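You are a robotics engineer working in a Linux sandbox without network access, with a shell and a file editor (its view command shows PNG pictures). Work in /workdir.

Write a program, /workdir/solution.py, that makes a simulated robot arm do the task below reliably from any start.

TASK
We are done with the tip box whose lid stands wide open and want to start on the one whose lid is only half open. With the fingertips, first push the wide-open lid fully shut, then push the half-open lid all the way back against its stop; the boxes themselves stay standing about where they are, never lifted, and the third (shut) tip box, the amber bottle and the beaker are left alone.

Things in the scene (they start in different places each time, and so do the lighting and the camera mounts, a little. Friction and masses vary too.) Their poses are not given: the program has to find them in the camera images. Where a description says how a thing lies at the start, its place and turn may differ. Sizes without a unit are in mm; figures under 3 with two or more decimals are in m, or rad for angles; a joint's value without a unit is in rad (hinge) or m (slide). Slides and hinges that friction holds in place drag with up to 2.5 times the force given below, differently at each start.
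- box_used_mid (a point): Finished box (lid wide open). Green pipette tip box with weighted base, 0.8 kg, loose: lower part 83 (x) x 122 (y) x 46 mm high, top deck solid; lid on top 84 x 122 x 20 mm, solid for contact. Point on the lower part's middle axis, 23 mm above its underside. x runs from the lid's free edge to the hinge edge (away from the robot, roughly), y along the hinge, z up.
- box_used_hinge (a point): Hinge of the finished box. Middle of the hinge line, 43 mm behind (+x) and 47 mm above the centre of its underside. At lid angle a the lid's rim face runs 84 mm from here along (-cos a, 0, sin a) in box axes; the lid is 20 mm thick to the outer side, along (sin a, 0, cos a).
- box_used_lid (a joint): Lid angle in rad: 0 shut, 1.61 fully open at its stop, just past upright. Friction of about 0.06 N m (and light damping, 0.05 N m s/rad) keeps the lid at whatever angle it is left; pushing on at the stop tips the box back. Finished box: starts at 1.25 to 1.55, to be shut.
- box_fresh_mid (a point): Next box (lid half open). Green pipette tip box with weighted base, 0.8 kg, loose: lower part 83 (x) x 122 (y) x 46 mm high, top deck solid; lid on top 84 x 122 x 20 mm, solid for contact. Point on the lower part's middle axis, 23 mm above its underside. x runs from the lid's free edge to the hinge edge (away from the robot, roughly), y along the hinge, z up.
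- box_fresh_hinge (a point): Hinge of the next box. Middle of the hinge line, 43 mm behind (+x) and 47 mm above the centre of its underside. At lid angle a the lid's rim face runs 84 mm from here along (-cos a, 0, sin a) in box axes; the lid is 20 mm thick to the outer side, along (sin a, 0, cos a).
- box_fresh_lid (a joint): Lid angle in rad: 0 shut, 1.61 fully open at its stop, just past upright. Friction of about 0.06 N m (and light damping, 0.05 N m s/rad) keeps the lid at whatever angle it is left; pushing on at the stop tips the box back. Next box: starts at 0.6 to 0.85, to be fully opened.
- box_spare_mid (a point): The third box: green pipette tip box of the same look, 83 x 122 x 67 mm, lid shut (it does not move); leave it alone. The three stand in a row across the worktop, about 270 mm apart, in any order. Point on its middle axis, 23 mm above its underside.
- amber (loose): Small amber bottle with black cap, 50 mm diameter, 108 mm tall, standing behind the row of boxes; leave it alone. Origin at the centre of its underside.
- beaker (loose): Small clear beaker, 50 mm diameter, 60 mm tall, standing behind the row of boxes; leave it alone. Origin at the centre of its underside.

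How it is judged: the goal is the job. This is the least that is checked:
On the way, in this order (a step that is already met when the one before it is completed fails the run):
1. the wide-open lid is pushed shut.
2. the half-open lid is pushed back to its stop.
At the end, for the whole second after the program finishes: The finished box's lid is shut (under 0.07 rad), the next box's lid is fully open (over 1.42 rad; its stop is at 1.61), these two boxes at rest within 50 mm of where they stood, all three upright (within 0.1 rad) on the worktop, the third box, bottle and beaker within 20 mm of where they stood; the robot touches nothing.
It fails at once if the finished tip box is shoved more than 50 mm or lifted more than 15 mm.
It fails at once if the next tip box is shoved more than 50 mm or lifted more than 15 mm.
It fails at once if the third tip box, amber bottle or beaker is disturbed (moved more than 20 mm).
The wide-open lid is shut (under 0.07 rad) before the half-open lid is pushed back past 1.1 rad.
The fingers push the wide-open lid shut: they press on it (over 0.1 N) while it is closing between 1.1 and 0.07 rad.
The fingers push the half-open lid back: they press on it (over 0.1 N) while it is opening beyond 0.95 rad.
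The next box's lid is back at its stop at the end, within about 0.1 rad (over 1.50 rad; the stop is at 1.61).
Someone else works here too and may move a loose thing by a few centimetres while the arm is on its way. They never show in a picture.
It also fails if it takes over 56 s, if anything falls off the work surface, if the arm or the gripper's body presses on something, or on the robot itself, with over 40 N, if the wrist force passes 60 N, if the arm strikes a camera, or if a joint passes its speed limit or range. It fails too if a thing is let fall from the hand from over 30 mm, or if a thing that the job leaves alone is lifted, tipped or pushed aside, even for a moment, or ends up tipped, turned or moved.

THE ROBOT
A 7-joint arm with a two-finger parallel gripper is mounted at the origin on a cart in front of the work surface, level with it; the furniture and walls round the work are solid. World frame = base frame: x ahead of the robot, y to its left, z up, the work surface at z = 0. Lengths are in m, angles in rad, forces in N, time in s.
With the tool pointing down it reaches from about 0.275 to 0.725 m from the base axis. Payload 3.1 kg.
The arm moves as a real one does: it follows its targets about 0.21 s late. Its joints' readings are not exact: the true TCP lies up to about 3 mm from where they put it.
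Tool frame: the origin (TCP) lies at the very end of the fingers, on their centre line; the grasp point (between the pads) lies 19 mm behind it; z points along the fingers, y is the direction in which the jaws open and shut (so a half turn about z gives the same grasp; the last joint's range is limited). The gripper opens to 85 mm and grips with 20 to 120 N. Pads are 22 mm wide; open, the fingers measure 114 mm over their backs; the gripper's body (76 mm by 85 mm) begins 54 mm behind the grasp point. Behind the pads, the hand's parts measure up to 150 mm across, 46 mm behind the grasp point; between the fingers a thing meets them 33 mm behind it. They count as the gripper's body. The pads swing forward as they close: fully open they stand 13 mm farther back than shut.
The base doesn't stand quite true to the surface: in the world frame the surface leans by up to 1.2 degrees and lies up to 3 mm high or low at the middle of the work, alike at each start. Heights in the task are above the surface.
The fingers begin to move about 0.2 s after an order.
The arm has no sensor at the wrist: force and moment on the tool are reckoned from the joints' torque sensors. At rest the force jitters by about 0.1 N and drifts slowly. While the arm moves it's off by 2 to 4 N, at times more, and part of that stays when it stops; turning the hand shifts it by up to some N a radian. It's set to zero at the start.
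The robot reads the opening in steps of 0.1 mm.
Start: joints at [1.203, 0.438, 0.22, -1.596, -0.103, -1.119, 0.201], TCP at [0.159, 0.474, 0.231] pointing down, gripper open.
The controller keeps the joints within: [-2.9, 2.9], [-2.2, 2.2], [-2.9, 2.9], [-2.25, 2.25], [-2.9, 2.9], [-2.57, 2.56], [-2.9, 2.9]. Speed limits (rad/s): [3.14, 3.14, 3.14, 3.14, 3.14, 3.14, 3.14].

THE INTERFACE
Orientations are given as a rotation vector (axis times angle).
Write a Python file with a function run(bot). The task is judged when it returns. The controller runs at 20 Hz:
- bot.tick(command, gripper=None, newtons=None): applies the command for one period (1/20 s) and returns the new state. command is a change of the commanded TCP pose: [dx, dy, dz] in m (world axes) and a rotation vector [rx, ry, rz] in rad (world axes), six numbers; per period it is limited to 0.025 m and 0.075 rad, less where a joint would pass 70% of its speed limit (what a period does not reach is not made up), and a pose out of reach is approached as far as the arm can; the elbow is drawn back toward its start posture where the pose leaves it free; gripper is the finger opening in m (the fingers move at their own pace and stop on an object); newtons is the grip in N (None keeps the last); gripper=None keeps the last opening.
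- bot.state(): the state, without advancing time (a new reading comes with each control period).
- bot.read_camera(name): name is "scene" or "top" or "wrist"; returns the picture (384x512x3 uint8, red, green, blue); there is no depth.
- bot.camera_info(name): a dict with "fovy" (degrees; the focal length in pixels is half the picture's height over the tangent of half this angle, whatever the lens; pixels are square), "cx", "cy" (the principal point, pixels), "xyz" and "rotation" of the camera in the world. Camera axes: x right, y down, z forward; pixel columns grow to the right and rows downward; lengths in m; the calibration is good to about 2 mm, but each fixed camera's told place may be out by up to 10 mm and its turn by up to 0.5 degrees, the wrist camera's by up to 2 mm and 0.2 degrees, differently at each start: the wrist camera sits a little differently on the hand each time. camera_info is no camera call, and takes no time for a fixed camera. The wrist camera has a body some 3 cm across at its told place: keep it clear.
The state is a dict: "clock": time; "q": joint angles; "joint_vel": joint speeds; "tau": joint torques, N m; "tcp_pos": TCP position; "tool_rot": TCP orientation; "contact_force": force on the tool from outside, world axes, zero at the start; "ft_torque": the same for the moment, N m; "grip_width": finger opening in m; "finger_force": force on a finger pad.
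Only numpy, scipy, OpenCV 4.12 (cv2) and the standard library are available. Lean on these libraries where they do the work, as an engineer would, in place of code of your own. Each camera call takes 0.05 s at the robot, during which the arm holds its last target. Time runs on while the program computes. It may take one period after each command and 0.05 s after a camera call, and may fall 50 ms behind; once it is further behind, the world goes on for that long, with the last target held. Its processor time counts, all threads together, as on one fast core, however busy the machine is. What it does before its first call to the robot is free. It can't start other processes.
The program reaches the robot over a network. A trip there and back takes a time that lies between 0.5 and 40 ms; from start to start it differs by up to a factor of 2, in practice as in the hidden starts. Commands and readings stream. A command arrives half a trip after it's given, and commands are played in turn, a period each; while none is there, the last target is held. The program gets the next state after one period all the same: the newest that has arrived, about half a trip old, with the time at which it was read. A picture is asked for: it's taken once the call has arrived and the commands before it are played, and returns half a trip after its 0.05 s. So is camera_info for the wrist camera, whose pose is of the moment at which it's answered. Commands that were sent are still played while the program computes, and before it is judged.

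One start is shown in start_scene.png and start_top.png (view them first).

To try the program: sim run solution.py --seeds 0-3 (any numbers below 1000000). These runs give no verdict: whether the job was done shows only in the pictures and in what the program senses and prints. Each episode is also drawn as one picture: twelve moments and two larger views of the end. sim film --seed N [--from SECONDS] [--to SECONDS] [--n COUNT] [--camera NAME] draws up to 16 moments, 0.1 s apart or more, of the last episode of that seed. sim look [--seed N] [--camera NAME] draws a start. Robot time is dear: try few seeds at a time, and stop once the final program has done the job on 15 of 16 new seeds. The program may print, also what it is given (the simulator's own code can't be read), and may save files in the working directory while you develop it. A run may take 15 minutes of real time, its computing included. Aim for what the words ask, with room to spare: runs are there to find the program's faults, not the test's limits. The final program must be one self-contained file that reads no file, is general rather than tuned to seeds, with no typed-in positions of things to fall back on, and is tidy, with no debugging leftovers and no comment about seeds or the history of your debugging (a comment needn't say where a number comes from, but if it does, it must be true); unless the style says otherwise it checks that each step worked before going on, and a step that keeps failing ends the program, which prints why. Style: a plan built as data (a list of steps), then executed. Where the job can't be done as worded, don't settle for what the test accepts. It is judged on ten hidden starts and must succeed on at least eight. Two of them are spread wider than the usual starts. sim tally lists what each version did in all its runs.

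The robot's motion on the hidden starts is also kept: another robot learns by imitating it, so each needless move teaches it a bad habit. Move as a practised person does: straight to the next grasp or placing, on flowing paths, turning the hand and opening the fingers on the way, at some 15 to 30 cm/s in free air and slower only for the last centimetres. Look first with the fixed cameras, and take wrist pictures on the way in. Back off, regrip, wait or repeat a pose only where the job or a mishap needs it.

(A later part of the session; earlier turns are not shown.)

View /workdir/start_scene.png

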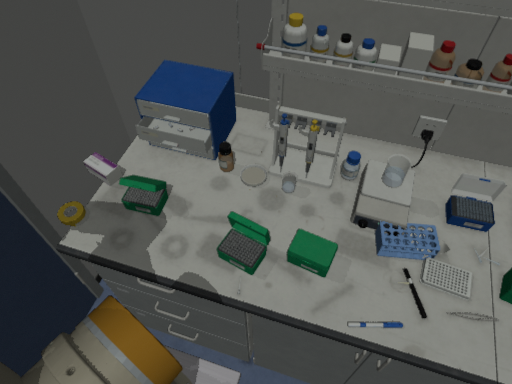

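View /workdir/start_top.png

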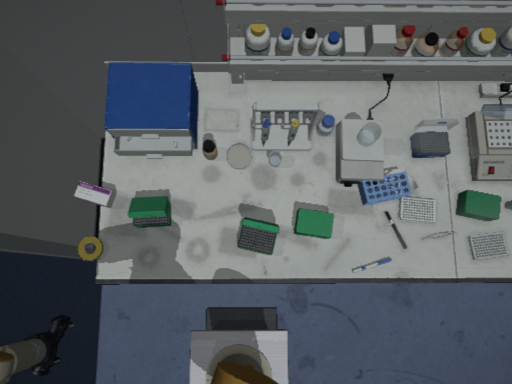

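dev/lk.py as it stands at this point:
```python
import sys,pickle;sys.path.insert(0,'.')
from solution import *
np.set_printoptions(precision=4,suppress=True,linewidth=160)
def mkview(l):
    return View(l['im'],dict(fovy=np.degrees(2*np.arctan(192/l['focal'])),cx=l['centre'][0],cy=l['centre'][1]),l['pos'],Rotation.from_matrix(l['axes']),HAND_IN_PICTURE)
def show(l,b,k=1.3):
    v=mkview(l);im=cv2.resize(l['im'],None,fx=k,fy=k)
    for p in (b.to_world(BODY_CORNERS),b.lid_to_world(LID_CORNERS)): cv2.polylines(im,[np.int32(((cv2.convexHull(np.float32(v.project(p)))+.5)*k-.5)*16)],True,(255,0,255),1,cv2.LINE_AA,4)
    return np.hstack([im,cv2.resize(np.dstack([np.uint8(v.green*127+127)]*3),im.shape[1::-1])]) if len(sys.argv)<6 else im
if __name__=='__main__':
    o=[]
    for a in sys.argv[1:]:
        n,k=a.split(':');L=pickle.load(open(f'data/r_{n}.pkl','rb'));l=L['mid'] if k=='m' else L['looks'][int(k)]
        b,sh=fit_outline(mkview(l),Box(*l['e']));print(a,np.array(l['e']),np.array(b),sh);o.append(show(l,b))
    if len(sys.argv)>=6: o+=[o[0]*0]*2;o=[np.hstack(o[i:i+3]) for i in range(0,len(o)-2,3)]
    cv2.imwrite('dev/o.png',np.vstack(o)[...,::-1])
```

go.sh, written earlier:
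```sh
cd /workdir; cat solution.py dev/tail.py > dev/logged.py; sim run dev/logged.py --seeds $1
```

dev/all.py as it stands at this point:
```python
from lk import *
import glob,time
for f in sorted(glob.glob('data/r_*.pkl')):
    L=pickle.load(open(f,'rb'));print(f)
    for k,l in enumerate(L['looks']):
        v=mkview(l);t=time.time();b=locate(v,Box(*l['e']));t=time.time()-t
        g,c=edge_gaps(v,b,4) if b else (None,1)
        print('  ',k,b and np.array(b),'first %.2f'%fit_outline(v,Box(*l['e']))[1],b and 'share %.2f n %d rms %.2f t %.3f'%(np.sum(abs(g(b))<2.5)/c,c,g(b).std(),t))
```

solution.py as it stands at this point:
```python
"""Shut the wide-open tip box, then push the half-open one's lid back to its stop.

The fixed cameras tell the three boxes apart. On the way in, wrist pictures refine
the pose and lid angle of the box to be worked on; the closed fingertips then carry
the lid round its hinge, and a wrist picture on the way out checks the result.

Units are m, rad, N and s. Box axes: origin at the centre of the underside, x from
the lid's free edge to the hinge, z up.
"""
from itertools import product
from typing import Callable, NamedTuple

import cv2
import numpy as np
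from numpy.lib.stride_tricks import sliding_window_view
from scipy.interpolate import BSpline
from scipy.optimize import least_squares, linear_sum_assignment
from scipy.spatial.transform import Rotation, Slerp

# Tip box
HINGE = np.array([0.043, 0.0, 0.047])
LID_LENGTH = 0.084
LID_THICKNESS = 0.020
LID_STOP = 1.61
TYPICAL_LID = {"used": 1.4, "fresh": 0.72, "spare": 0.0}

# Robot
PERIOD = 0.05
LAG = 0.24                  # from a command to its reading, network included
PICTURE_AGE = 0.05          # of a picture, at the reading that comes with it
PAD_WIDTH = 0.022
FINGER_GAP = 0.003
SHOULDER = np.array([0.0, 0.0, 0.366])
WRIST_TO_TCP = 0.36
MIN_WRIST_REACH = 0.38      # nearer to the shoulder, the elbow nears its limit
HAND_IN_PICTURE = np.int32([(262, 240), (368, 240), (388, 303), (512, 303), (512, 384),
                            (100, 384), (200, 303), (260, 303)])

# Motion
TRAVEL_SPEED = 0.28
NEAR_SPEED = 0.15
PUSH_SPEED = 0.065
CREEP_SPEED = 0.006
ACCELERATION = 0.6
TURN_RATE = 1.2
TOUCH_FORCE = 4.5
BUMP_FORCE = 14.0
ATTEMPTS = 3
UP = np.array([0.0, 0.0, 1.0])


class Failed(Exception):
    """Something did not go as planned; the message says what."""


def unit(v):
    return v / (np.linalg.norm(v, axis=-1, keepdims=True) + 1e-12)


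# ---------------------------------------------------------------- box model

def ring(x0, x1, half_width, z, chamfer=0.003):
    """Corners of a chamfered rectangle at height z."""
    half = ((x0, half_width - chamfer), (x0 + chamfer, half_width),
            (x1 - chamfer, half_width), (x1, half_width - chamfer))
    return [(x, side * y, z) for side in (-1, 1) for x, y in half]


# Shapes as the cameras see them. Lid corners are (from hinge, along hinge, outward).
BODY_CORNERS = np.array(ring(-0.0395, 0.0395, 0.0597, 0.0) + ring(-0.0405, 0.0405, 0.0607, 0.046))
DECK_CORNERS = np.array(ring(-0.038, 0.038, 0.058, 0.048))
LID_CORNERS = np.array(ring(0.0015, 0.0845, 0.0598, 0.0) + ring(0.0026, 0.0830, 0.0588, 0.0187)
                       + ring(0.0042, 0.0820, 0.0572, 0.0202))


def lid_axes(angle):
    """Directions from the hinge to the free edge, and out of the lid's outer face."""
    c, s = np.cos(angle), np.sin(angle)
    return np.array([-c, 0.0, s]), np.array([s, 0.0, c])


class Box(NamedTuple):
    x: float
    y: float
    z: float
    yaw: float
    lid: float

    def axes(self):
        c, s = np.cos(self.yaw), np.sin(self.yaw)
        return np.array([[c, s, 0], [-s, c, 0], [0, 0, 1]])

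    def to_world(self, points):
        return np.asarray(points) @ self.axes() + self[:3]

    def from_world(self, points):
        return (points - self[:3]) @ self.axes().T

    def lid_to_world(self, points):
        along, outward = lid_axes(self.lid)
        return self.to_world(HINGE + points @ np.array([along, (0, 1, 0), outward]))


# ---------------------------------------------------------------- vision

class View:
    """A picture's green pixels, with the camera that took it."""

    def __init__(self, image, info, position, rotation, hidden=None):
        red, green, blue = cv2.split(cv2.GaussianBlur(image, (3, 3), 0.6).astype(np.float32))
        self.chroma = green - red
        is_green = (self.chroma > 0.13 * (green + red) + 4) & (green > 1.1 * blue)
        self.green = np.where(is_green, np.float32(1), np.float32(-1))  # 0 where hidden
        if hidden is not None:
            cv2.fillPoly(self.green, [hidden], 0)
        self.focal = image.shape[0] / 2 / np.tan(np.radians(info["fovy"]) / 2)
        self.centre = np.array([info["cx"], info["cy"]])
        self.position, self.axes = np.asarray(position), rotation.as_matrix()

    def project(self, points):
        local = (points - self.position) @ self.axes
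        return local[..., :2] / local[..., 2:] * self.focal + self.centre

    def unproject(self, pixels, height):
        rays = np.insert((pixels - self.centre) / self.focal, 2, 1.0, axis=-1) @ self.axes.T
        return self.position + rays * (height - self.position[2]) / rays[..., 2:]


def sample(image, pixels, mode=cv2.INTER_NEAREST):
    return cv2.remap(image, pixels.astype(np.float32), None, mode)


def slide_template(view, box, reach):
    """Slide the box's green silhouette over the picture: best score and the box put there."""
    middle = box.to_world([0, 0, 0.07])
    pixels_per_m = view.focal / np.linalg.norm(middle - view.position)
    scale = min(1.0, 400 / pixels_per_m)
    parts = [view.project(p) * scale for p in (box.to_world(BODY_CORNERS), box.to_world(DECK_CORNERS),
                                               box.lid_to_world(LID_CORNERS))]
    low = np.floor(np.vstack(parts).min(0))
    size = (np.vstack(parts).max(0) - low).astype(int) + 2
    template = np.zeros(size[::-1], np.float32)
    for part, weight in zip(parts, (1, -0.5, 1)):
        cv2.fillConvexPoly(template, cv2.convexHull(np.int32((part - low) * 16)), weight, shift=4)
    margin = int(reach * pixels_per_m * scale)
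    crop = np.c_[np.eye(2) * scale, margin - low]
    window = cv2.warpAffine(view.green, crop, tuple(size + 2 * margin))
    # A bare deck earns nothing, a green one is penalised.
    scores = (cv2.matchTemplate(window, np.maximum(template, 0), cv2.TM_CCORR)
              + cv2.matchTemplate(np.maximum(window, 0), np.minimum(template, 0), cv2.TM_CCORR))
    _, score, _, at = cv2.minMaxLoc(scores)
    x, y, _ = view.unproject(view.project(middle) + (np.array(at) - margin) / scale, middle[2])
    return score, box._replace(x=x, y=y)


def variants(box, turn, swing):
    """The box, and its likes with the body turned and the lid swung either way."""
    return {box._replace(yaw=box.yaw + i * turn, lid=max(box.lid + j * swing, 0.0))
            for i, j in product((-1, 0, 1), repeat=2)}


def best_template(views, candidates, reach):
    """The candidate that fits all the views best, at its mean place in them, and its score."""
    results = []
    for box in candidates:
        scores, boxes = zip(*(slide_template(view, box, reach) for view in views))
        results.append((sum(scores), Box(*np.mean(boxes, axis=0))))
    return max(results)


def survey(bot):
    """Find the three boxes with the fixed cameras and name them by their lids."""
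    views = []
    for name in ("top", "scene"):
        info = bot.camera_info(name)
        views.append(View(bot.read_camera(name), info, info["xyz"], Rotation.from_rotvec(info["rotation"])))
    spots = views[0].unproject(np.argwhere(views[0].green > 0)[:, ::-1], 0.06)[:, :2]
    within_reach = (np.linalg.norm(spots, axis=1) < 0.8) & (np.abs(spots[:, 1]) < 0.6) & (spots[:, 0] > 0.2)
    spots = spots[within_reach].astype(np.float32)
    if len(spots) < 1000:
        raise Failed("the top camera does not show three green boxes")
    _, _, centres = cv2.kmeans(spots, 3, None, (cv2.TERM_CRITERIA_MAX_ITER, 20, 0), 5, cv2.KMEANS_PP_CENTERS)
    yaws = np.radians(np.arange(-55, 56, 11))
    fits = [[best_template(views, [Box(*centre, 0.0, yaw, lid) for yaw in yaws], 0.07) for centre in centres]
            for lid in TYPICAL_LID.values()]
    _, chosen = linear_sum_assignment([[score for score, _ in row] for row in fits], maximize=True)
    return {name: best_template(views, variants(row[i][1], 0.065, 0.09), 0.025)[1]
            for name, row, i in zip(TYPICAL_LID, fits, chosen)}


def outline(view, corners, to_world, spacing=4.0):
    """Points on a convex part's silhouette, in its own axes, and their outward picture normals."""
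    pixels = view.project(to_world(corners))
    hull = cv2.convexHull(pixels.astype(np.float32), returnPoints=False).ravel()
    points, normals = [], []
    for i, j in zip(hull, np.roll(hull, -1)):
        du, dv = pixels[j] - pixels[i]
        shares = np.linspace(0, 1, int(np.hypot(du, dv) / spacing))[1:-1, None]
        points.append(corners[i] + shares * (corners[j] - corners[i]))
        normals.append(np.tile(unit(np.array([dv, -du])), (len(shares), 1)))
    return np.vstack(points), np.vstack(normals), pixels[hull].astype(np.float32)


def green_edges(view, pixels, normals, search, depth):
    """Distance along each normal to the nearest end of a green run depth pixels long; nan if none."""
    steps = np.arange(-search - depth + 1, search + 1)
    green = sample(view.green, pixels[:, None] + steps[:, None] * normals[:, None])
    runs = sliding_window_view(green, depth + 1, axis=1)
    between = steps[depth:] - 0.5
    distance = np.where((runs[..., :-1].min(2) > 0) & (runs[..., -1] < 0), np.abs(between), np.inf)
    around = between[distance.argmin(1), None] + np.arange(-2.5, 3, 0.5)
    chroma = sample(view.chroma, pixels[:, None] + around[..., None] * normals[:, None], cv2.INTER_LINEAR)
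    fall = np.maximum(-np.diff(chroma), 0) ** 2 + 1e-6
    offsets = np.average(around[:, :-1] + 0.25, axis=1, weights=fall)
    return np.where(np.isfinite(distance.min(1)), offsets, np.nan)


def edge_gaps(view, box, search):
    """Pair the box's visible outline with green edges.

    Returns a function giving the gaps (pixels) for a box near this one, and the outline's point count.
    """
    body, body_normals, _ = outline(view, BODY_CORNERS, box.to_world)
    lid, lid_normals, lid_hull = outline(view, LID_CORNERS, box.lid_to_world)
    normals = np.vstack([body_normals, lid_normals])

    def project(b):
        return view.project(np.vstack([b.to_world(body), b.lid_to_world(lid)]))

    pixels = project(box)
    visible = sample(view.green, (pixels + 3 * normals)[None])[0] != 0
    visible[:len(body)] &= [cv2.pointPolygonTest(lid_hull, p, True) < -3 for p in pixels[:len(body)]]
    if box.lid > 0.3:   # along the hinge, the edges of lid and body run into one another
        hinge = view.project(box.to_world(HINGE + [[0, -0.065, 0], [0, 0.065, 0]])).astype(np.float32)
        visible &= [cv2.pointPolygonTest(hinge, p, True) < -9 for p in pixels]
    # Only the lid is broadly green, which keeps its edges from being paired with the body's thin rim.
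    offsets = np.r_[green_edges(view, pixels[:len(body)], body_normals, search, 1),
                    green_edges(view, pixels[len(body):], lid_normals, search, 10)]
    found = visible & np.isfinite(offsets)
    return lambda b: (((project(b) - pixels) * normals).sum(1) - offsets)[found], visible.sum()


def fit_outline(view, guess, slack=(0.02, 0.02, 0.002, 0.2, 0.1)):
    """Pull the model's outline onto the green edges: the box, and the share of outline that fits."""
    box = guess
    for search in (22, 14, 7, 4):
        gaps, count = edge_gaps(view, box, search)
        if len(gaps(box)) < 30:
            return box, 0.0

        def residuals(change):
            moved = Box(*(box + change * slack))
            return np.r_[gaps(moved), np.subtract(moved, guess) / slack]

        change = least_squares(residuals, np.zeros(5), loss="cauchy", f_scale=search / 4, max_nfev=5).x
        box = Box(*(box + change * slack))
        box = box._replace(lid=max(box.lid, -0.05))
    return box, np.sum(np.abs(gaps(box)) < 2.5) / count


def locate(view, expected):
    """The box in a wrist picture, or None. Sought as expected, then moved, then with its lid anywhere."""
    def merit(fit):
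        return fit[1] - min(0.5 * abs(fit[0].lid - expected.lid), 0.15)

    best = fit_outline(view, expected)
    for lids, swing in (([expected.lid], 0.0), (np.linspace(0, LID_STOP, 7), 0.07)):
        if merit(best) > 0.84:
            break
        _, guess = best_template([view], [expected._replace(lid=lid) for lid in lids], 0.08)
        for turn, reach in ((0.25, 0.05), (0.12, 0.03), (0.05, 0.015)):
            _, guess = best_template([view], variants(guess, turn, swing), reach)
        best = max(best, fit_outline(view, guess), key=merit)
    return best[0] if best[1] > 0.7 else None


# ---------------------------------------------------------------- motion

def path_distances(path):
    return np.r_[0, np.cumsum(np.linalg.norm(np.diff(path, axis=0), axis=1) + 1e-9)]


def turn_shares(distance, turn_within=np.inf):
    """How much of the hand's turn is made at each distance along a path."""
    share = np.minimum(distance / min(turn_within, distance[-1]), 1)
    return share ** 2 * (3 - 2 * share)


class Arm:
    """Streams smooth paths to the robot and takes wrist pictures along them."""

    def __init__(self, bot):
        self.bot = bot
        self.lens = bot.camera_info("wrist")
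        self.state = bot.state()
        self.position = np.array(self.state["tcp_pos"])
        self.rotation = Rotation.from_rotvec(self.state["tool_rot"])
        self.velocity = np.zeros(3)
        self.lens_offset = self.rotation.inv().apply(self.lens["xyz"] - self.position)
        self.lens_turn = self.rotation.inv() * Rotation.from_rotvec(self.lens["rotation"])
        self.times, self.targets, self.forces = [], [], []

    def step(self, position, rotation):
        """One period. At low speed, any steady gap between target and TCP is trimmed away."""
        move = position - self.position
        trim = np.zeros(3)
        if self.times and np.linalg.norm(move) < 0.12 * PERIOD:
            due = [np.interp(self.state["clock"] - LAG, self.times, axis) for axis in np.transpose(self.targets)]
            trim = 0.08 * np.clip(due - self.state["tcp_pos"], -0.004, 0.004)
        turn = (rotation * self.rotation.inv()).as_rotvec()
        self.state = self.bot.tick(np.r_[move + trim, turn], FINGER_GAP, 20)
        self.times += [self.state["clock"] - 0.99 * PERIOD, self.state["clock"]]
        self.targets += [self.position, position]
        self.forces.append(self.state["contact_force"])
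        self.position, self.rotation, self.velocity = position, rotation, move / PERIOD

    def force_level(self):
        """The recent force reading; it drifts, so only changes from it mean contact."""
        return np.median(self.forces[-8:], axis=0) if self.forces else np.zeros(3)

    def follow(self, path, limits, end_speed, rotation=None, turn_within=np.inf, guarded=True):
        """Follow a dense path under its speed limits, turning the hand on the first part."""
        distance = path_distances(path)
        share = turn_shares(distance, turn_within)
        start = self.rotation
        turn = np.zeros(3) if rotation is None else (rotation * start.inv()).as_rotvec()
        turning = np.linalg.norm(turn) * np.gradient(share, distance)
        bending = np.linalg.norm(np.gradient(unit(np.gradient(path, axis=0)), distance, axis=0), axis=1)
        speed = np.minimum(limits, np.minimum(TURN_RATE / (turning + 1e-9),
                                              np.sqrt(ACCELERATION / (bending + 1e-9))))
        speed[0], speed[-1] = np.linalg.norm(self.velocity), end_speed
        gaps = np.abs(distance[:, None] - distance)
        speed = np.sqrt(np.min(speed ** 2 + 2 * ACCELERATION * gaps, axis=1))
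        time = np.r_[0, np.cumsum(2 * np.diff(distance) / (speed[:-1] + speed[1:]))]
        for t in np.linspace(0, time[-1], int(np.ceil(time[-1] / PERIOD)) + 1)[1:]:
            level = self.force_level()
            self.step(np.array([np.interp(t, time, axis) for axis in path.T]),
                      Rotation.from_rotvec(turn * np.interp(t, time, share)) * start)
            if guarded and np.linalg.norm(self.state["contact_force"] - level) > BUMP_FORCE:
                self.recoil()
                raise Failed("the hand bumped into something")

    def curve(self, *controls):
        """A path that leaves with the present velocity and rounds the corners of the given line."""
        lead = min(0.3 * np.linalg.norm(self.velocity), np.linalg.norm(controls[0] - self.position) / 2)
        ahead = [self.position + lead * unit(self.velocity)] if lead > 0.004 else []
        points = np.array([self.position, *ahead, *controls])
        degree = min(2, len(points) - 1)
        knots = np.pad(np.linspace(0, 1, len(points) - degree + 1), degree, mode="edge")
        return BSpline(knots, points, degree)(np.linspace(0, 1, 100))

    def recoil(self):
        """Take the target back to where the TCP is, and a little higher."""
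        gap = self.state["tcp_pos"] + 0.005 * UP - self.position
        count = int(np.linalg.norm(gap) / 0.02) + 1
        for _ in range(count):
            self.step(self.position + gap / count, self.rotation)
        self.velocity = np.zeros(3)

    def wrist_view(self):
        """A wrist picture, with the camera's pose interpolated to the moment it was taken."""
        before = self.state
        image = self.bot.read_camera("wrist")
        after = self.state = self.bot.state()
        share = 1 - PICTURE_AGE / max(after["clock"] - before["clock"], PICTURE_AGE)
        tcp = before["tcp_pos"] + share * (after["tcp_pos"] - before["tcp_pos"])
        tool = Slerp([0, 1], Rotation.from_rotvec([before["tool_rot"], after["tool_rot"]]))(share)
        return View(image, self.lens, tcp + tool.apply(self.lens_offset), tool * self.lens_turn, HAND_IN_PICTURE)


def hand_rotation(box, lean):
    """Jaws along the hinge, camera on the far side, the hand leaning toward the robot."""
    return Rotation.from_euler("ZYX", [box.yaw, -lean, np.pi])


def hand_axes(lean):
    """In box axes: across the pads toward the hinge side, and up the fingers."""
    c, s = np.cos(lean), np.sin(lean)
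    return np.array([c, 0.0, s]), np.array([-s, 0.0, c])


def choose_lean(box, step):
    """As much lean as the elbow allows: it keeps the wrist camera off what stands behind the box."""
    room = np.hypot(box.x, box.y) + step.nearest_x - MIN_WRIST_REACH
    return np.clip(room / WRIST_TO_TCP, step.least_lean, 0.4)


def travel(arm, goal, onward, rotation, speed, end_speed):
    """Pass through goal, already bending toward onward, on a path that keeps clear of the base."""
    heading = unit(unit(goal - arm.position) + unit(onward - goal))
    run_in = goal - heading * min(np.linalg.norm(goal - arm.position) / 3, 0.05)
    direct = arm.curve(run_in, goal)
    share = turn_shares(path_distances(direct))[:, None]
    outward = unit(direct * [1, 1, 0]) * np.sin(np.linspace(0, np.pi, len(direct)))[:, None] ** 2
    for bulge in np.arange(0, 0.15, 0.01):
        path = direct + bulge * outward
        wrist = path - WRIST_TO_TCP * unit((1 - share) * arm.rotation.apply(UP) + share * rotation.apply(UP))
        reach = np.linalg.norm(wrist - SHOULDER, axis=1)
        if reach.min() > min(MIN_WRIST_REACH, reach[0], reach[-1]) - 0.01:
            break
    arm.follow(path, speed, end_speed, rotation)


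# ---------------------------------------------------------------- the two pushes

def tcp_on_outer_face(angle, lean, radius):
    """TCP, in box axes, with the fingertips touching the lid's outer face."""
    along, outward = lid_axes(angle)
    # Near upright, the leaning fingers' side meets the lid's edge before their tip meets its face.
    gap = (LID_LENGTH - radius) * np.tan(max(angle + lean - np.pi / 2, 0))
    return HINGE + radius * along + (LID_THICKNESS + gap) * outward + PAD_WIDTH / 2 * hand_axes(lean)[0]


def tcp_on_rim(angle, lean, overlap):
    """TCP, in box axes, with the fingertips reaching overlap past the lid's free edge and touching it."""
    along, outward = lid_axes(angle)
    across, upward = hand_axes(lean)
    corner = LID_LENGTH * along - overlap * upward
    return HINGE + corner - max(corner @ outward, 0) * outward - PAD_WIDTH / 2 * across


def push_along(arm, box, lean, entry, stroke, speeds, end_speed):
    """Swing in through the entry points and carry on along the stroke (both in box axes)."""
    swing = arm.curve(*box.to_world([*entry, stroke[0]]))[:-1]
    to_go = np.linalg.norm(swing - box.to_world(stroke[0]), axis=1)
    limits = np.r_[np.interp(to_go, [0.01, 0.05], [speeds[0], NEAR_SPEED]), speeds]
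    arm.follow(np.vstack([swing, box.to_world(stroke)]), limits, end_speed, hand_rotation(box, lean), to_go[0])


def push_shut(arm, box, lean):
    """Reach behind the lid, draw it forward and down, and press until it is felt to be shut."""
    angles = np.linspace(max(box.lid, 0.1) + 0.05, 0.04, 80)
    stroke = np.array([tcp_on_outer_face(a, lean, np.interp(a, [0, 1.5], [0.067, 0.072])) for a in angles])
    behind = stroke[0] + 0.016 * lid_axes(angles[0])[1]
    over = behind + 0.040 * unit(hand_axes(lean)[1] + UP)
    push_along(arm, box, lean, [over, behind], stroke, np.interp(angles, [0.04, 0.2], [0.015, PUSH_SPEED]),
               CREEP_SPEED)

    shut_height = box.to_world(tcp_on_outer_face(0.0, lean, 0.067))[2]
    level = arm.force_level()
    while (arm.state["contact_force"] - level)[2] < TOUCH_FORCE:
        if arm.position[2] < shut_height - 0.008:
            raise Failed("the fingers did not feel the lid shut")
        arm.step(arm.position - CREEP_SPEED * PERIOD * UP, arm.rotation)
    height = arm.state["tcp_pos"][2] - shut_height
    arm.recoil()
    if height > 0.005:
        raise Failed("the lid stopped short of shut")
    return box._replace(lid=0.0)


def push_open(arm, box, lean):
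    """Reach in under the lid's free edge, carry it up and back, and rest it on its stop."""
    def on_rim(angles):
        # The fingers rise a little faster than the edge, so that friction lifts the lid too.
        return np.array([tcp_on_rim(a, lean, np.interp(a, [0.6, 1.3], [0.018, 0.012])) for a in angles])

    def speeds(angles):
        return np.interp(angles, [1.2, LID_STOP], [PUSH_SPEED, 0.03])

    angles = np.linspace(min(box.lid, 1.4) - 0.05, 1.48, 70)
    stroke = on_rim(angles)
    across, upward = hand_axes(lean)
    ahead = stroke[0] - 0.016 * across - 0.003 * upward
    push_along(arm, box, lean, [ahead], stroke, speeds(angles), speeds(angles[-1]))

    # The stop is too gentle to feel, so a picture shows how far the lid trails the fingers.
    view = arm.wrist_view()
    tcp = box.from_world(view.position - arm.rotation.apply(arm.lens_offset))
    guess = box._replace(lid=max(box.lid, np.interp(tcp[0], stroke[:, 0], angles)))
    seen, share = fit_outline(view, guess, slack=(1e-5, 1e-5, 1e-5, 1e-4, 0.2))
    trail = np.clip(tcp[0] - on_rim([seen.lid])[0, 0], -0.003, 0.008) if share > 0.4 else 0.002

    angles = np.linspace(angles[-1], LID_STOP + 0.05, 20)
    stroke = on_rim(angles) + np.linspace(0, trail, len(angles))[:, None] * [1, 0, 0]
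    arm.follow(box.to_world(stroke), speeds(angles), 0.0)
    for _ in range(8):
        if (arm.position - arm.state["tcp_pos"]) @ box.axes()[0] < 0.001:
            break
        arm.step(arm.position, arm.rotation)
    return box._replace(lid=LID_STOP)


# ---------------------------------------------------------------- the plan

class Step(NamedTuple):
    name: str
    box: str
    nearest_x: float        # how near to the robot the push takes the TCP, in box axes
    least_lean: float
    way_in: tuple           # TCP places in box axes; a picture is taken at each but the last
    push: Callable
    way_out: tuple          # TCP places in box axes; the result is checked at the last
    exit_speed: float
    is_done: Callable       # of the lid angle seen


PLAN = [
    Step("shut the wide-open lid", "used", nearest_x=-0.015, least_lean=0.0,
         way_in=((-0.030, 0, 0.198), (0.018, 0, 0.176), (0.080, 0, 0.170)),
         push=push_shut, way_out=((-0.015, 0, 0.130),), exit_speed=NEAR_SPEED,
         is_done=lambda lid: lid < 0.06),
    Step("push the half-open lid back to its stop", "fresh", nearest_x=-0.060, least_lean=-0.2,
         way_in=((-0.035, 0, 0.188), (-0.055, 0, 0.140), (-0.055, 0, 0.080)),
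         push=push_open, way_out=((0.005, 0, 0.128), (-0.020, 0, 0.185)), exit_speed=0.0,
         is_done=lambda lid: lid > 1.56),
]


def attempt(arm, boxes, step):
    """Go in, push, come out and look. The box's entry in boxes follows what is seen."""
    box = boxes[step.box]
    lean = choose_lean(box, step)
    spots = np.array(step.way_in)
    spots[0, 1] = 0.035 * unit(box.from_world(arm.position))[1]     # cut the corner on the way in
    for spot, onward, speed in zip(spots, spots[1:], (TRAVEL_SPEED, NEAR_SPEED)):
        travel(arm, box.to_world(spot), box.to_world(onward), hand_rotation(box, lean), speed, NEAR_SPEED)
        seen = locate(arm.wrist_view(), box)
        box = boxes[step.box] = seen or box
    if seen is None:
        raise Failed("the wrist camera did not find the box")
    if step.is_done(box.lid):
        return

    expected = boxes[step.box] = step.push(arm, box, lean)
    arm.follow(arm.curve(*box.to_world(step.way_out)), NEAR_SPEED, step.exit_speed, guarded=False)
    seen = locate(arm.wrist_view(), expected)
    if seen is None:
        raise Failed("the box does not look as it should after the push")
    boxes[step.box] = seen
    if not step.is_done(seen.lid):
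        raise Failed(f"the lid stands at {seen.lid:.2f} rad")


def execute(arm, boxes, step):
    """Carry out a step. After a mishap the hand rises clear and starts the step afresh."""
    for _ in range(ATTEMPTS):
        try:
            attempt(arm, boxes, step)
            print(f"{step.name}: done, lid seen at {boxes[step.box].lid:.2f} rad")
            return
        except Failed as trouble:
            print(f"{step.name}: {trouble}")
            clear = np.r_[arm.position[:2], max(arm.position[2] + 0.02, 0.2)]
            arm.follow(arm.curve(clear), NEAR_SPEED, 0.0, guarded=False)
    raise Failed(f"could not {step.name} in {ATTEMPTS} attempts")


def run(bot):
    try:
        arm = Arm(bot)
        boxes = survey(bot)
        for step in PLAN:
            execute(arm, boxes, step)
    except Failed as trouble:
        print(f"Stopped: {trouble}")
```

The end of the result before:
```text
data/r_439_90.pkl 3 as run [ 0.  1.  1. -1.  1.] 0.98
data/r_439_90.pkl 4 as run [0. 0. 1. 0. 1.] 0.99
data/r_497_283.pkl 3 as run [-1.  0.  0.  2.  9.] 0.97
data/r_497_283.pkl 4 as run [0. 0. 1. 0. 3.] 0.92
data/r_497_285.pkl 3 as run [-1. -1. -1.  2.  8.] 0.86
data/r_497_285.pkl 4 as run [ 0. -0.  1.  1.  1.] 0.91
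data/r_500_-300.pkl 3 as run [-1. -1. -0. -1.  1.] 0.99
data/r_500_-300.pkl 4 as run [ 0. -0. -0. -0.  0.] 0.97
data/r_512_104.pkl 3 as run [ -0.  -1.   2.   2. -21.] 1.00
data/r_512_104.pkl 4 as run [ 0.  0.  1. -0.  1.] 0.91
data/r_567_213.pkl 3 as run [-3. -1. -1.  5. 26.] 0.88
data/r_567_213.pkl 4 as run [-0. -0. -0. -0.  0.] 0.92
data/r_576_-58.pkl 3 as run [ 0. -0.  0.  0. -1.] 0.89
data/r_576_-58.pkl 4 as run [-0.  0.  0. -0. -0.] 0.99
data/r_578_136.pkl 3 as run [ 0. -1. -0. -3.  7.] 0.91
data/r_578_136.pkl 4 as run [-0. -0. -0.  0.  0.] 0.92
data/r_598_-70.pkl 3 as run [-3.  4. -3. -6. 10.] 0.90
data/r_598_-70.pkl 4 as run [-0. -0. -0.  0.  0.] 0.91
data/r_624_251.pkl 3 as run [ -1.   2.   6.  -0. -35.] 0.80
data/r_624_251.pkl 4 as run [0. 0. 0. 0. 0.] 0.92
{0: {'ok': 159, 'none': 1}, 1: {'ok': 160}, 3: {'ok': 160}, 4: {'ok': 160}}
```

```bash
cd /workdir; python3 - <<'E'
s=open('solution.py').read()
def rep(a,b):
    global s
    assert s.count(a)==1,a
    s=s.replace(a,b)
rep('''    angles = np.linspace(min(box.lid, 1.4) - 0.05, 1.48, 70)
''','''    if box.lid < 0.35:
        raise Failed("the lid is too low for the fingers to get under it")
    angles = np.linspace(min(box.lid, 1.4) - 0.05, 1.48, 70)
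''')
rep('''    ahead = stroke[0] - 0.016 * across - 0.003 * upward
    push_along(arm, box, lean, [ahead], stroke,''','''    entry = [stroke[0] - 0.016 * across - 0.003 * upward]
    here = box.from_world(arm.position)
    if here[0] > entry[0][0] + 0.012:       # the box was moved under the hand: get in front of it first
        arm.halt()
        entry.insert(0, [entry[0][0], 0.0, here[2]])
    push_along(arm, box, lean, entry, stroke,''')
rep('''        self.velocity = np.zeros(3)

    def wrist_view''','''        self.halt()

    def halt(self):
        """Let the next path start from rest."""
        self.velocity = np.zeros(3)

    def wrist_view''')
rep('''            clear = np.r_''','''            arm.halt()
            clear = np.r_''')
rep("np.arange(-55, 56, 11)","np.arange(-66, 67, 11)")
rep("TURN_RATE = 1.2","TURN_RATE = 1.1")
open('solution.py','w').write(s)
E
for s in $(seq 100 147); do for c in top scene; do p=$(sim look --seed $s --camera $c | grep -o '/workdir.*png'); mv $p data/${c}_$s.png; done; done
cat > dev/sv.py <<'E'
from lk import *
import glob
I=[pickle.load(open(f,'rb'))['pics'][:2] for f in glob.glob('data/r_*.pkl')]
info={I[0][k][0]:{key:np.mean([i[k][2][key] for i in I],0) for key in I[0][k][2]} for k in (0,1)}
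class B:
    def camera_info(s,n): return info[n]
    def read_camera(s,n): return cv2.imread(f'data/{n}_{s.k}.png')[...,::-1].copy()
o=[];A=[]
for k in range(100,148):
    b=B();b.k=k;r=survey(b);im=b.read_camera('top');v=View(im,info['top'],info['top']['xyz'],Rotation.from_rotvec(info['top']['rotation']))
    for n,x in r.items():
        p=v.project(x.to_world([[0,0,.05],[.1,0,.05]])).astype(int);cv2.line(im,tuple(p[0]),tuple(p[1]),(255,255,0));cv2.putText(im,n[0].upper(),tuple(p[0]+[-5,32]),0,.5,(255,0,0),2);A.append(x)
    o.append(im[130:295,80:400])
print(np.min(A,0),np.max(A,0))
cv2.imwrite('dev/o.png',np.vstack([np.hstack(o[i:i+6]) for i in range(0,48,6)])[...,::-1])
E
python3 dev/sv.py
cat solution.py dev/tail.py > dev/moved.py; cat >> dev/moved.py <<'E'
_sv,_lc=survey,locate
def survey(bot):
    b=_sv(bot)
    return {k:v._replace(x=v.x+(.035 if k=='fresh' else -.03),y=v.y+.02,yaw=v.yaw+.12) for k,v in b.items()}
def locate(v,e):
    b=_lc(v,e)
    return e._replace(lid=b.lid,z=b.z) if b and len(_L['looks']) in (1,4) else b
E
sim run dev/moved.py --seeds 12-13
```

View /workdir/dev/o.png

```text
[ 0.3838 -0.4071  0.     -0.641   0.    ] [0.6392 0.3795 0.     0.7029 1.49  ]
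seed 12: ran (16.67 s, 0.38 s of it while the program computed)
  peaks (forces smoothed over 0.04 s; joint_speed as a share of its limit): {'wrist_N': 17.07, 'joint_speed': 0.36}
  printed:
    {'used': [0.509, -0.314, -0.065], 'fresh': [0.531, 0.052, -0.319], 'spare': [0.455, 0.326, -0.257]}
     t=3.89 look [ 0.5091 -0.319  -0.0071 -0.0438  1.3548] d mm [ 30. -25.  -7. -99.  45.]
     t=4.53 look [ 0.5088 -0.3168 -0.0021 -0.0482  1.3351] d mm [  30.  -23.    5. -103.  -20.]
     t=8.28 recoil, tip height over model shut lid mm -1.6
     t=8.82 look [ 0.5092 -0.3169 -0.0017 -0.0506  0.0075] d mm [ 0. -0.  0. -2.  7.]
    shut the wide-open lid: done, lid seen at 0.01 rad
     t=10.52 look [ 0.5277  0.0468 -0.0003 -0.3071  0.7218] d mm [ -39.  -25.   -0. -108.   92.]
     t=11.19 look [ 0.5285  0.0475  0.0006 -0.3065  0.7191] d mm [ -38.  -25.    1. -108.   -3.]
       mid: model 1.341 seen 1.338 share 0.96 free [-0.7 -0.2 -0.1 -1.3  1.7] 0.98
     t=15.07 look [ 0.528   0.0477  0.0007 -0.311   1.6077] d mm [-0.  0.  0. -4. -2.]
    push the half-open lid back to its stop: done, lid seen at 1.61 rad
     min q4 -2.06 max|q7| 0.97
     log 509_-314
seed 13: ran (14.37 s, 0.37 s of it while the program computed)
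  peaks (forces smoothed over 0.04 s; joint_speed as a share of its limit): {'wrist_N': 16.84, 'joint_speed': 0.26}
  printed:
    {'used': [0.542, 0.211, 0.127], 'fresh': [0.594, -0.152, -0.065], 'spare': [0.505, 0.02, -0.065]}
     t=2.18 look [ 0.5425  0.1992 -0.0004  0.1673  1.2789] d mm [ 30. -31.  -0. -80. -31.]
     t=2.73 look [0.5396 0.2    0.0015 0.1635 1.292 ] d mm [ 27. -31.   2. -84.  13.]
     t=6.22 recoil, tip height over model shut lid mm -1.0
     t=6.77 look [0.5397 0.2001 0.0034 0.165  0.0009] d mm [0. 0. 2. 2. 1.]
    shut the wide-open lid: done, lid seen at 0.00 rad
     t=8.27 look [ 0.5906 -0.1617 -0.0048 -0.0435  0.715 ] d mm [-38. -30.  -5. -98.  -5.]
     t=8.95 look [ 0.5906 -0.1583 -0.0011 -0.0434  0.7415] d mm [-38. -27.   4. -98.  27.]
       mid: model 1.348 seen 1.357 share 0.99 free [-1.  -0.1 -1.  -2.  20.5] 0.98
     t=12.78 look [ 0.5903 -0.1585 -0.0022 -0.0458  1.6078] d mm [-0. -0. -1. -2. -2.]
    push the half-open lid back to its stop: done, lid seen at 1.61 rad
     min q4 -1.93 max|q7| 0.60
     log 542_210
seed 12 drawn, picture: /workdir/pics/film_19_12.png
seed 13 drawn, picture: /workdir/pics/film_19_13.png
2 run
```

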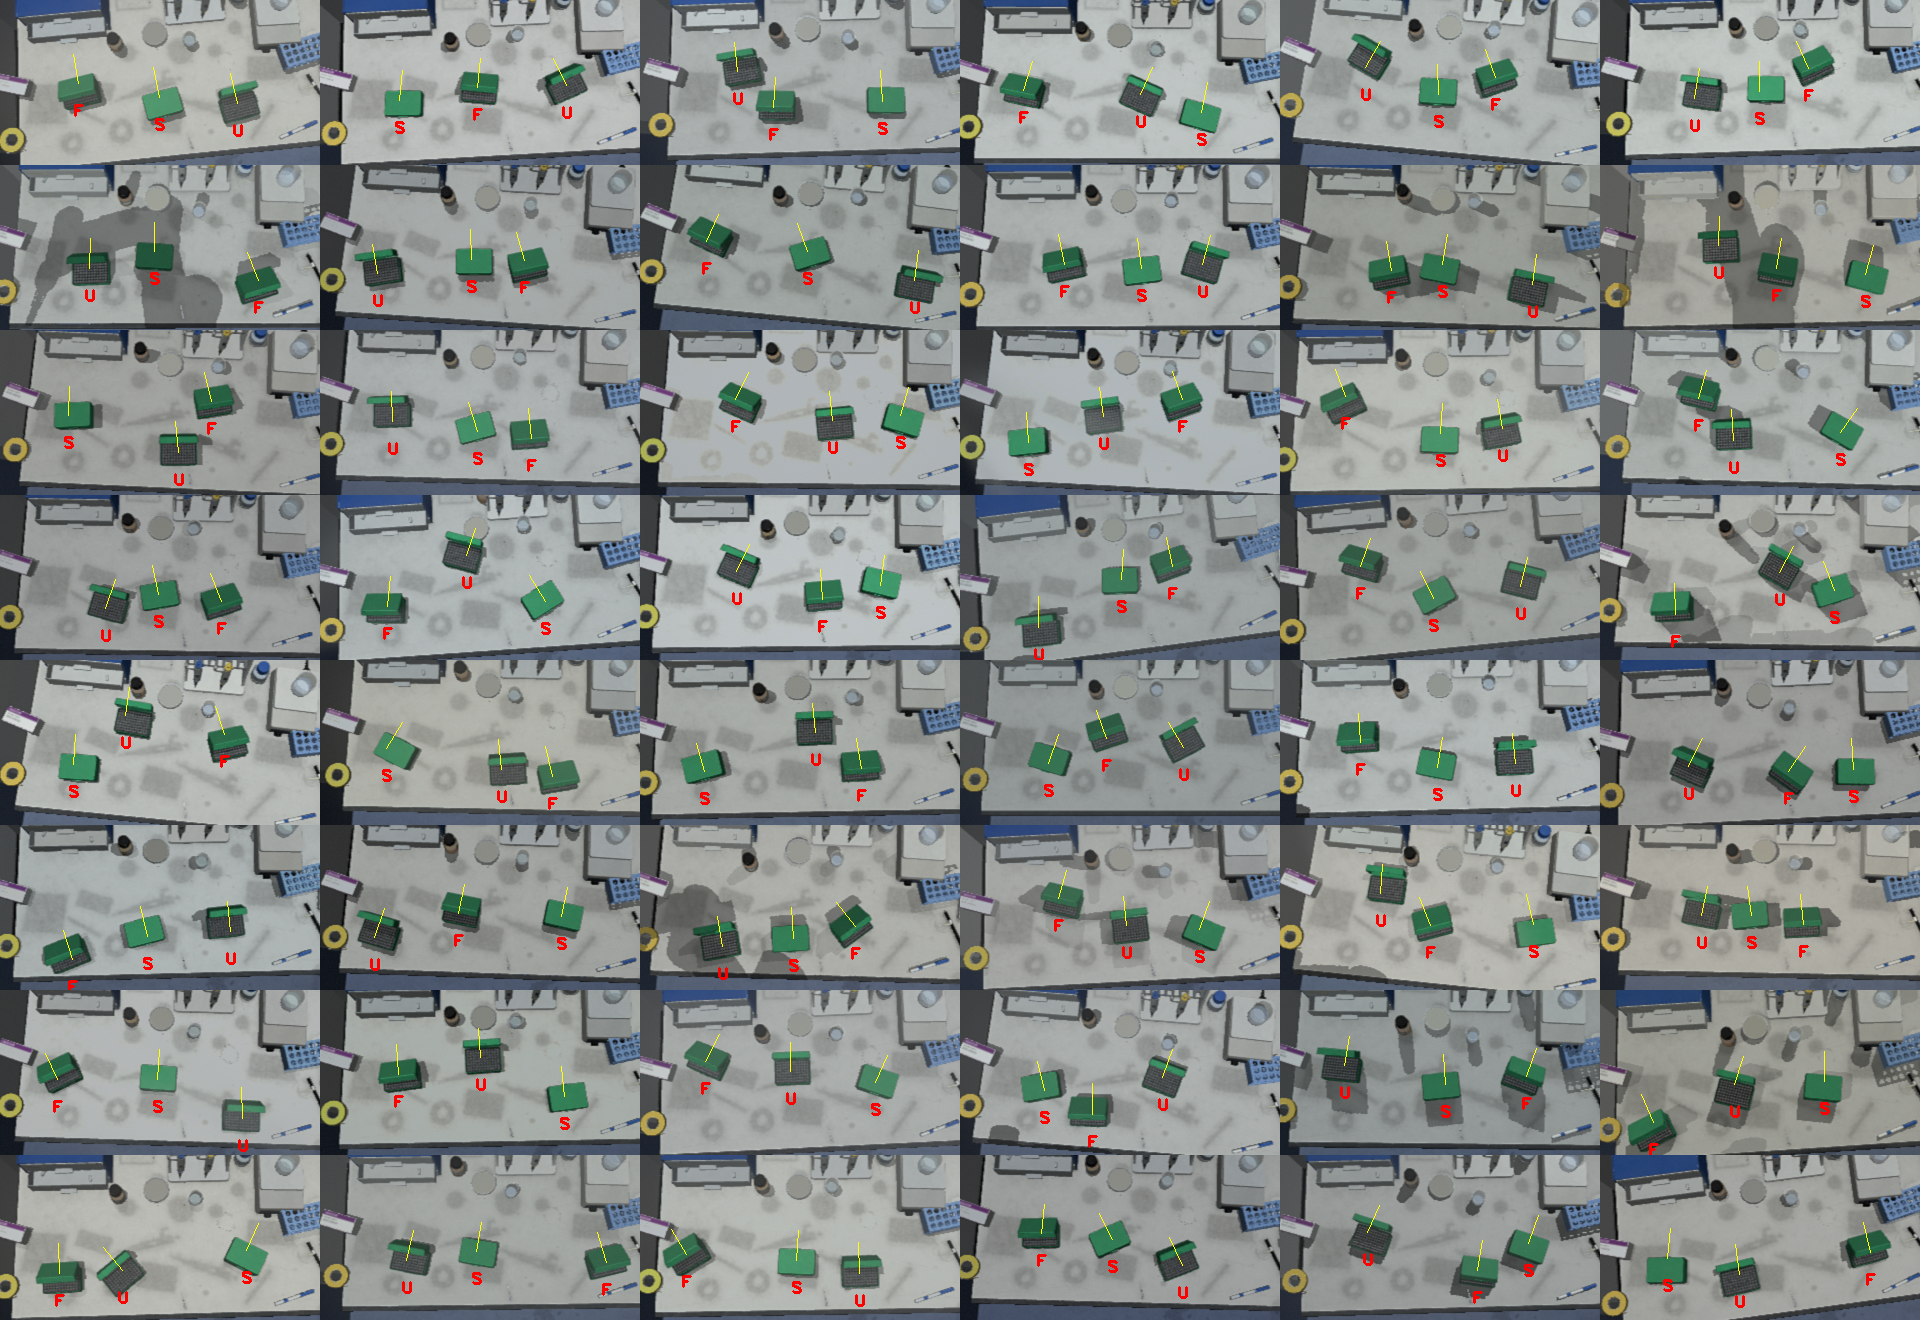

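```bash
cd /workdir; python3 - <<'E'
s=open('solution.py').read()
def rep(a,b):
    global s
    assert s.count(a)==1,a
    s=s.replace(a,b)
rep("[0.067, 0.072]","[0.067, 0.074]")
rep("    behind = stroke[0] + 0.016 * lid_axes(angles[0])[1]\n    over = behind + 0.040 *","    behind = stroke[0] + 0.016 * lid_axes(angles[0])[1] + 0.004 * UP    # stays higher than the bottle\n    over = behind + 0.035 *")
open('solution.py','w').write(s)
E
for s in 124 117 112; do sh dev/go.sh $s; done
cat > dev/sp.py <<'E'
from lk import *
import glob,os
im=np.full((1200,1800,3),255,np.uint8)
for j,f in enumerate(sorted(glob.glob('data/r_*.pkl'),key=os.path.getmtime)[-3:]):
    S=pickle.load(open(f,'rb'))['st'];t=np.array([s['clock'] for s in S]);p=np.array([s['tcp_pos'] for s in S]);v=np.linalg.norm(np.diff(p,axis=0),axis=1)/np.diff(t);y0=400*j+380
    for g in (0,.1,.2,.3): cv2.line(im,(0,int(y0-g*1100)),(1250,int(y0-g*1100)),(200,200,200))
    cv2.polylines(im,[np.int32(np.c_[t[1:]*85,y0-v*1100])],False,(255,0,0),2);cv2.polylines(im,[np.int32(np.c_[t*85,y0-p[:,2]*1100])],False,(0,150,0),1)
    for q in p: cv2.circle(im,(int(1580-q[1]*600),int(y0+70-q[0]*600)),1,(0,0,255),-1)
cv2.imwrite('dev/o.png',im)
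E
python3 dev/sp.py; sim film --seed 124 --from 2.8 --to 6.5 --n 12 --camera scene
```

View /workdir/dev/o.png

```text
seed 124: ran (14.57 s, 0.27 s of it while the program computed)
  peaks (forces smoothed over 0.04 s; joint_speed as a share of its limit): {'wrist_N': 11.23, 'joint_speed': 0.49}
  printed:
    {'used': [0.64, 0.123, -0.127], 'fresh': [0.589, -0.207, 0.319], 'spare': [0.471, 0.284, 0.0]}
     t=2.77 look [ 0.6269  0.112  -0.0024 -0.0826  1.4498] d mm [-13. -11.  -2.  44.  50.]
     t=3.31 look [ 0.6193  0.1124 -0.0024 -0.0853  1.5301] d mm [-8.  0. -0. -3. 80.]
     t=6.65 recoil, tip height over model shut lid mm 2.3
     t=7.20 look [ 0.6273  0.1124  0.0009 -0.0824 -0.0024] d mm [ 8. -0.  3.  3. -2.]
    shut the wide-open lid: done, lid seen at -0.00 rad
     t=8.70 look [ 0.575  -0.2136 -0.0021  0.3212  0.8282] d mm [-14.  -6.  -2.   2.  18.]
     t=9.35 look [ 0.5765 -0.2138 -0.0048  0.3095  0.8239] d mm [  2.  -0.  -3. -12.  -4.]
       mid: model 1.348 seen 1.327 share 0.98 free [ -0.4  -0.4   0.4  -2.  -14.5] 0.98
     t=12.98 look [ 0.5763 -0.2139 -0.0051  0.3062  1.6083] d mm [-0. -0. -0. -3. -2.]
    push the half-open lid back to its stop: done, lid seen at 1.61 rad
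     min q4 -1.87 max|q7| 0.96
     log 640_123
seed 124 drawn, picture: /workdir/pics/film_20_124.png
1 run
seed 117: ran (13.33 s, 0.28 s of it while the program computed)
  peaks (forces smoothed over 0.04 s; joint_speed as a share of its limit): {'wrist_N': 21.09, 'joint_speed': 0.34}
  printed:
    {'used': [0.451, 0.107, 0.065], 'fresh': [0.593, 0.225, -0.192], 'spare': [0.478, -0.254, -0.576]}
     t=2.33 look [ 0.4618  0.0994 -0.0047  0.0651  1.3394] d mm [11. -7. -5.  0. 29.]
     t=2.92 look [ 0.4626  0.1007 -0.0021  0.0633  1.3304] d mm [ 1.  1.  3. -2. -9.]
     t=5.97 recoil, tip height over model shut lid mm 2.1
     t=6.52 look [ 0.4617  0.1008 -0.0006  0.0662 -0.0035] d mm [-1.  0.  1.  3. -3.]
    shut the wide-open lid: done, lid seen at -0.00 rad
     t=7.51 look [ 0.6012  0.222  -0.0009 -0.2101  0.7018] d mm [  8.  -3.  -1. -18.  72.]
     t=8.10 look [ 0.601   0.221  -0.0013 -0.2113  0.7014] d mm [-0. -1. -0. -1. -0.]
       mid: model 1.346 seen 1.345 share 0.96 free [ 0.5  1.2  0.4  0.7 -4.1] 0.98
     t=11.74 look [ 0.6013  0.2222 -0.0016 -0.2122  1.6115] d mm [ 0.  1. -0. -1.  2.]
    push the half-open lid back to its stop: done, lid seen at 1.61 rad
     min q4 -2.03 max|q7| 1.14
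     log 451_106
seed 117 drawn, picture: /workdir/pics/film_21_117.png
1 run
seed 112: ran (14.21 s, 0.36 s of it while the program computed)
  peaks (forces smoothed over 0.04 s; joint_speed as a share of its limit): {'wrist_N': 18.27, 'joint_speed': 0.27}
  printed:
    {'used': [0.435, -0.039, 0.065], 'fresh': [0.604, -0.15, 0.192], 'spare': [0.552, 0.322, 0.0]}
     t=2.69 look [ 0.4335 -0.0548 -0.0039  0.0534  1.3505] d mm [ -2. -15.  -4. -12.  41.]
     t=3.27 look [ 0.432  -0.0488 -0.0026  0.0574  1.3468] d mm [-2.  6.  1.  4. -4.]
     t=6.45 recoil, tip height over model shut lid mm 1.9
     t=7.00 look [ 0.4316 -0.0479  0.003   0.0562 -0.0058] d mm [-0.  1.  6. -1. -6.]
    shut the wide-open lid: done, lid seen at -0.01 rad
     t=8.03 look [ 0.6059 -0.1632 -0.0082  0.2057  0.5947] d mm [  2. -13.  -8.  14. -35.]
     t=8.81 look [ 0.5994 -0.1593 -0.0052  0.2041  0.6401] d mm [-7.  4.  3. -2. 45.]
       mid: model 1.338 seen 1.338 share 0.48 free [  1.1   1.    2.9  -0.2 -13.9] 0.98
     t=12.67 look [ 0.6004 -0.1582 -0.0015  0.2162  1.6081] d mm [ 1.  1.  4. 12. -2.]
    push the half-open lid back to its stop: done, lid seen at 1.61 rad
     min q4 -2.06 max|q7| 0.76
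     log 435_-39
seed 112 drawn, picture: /workdir/pics/film_22_112.png
1 run
picture: /workdir/pics/part_0_124.png
```

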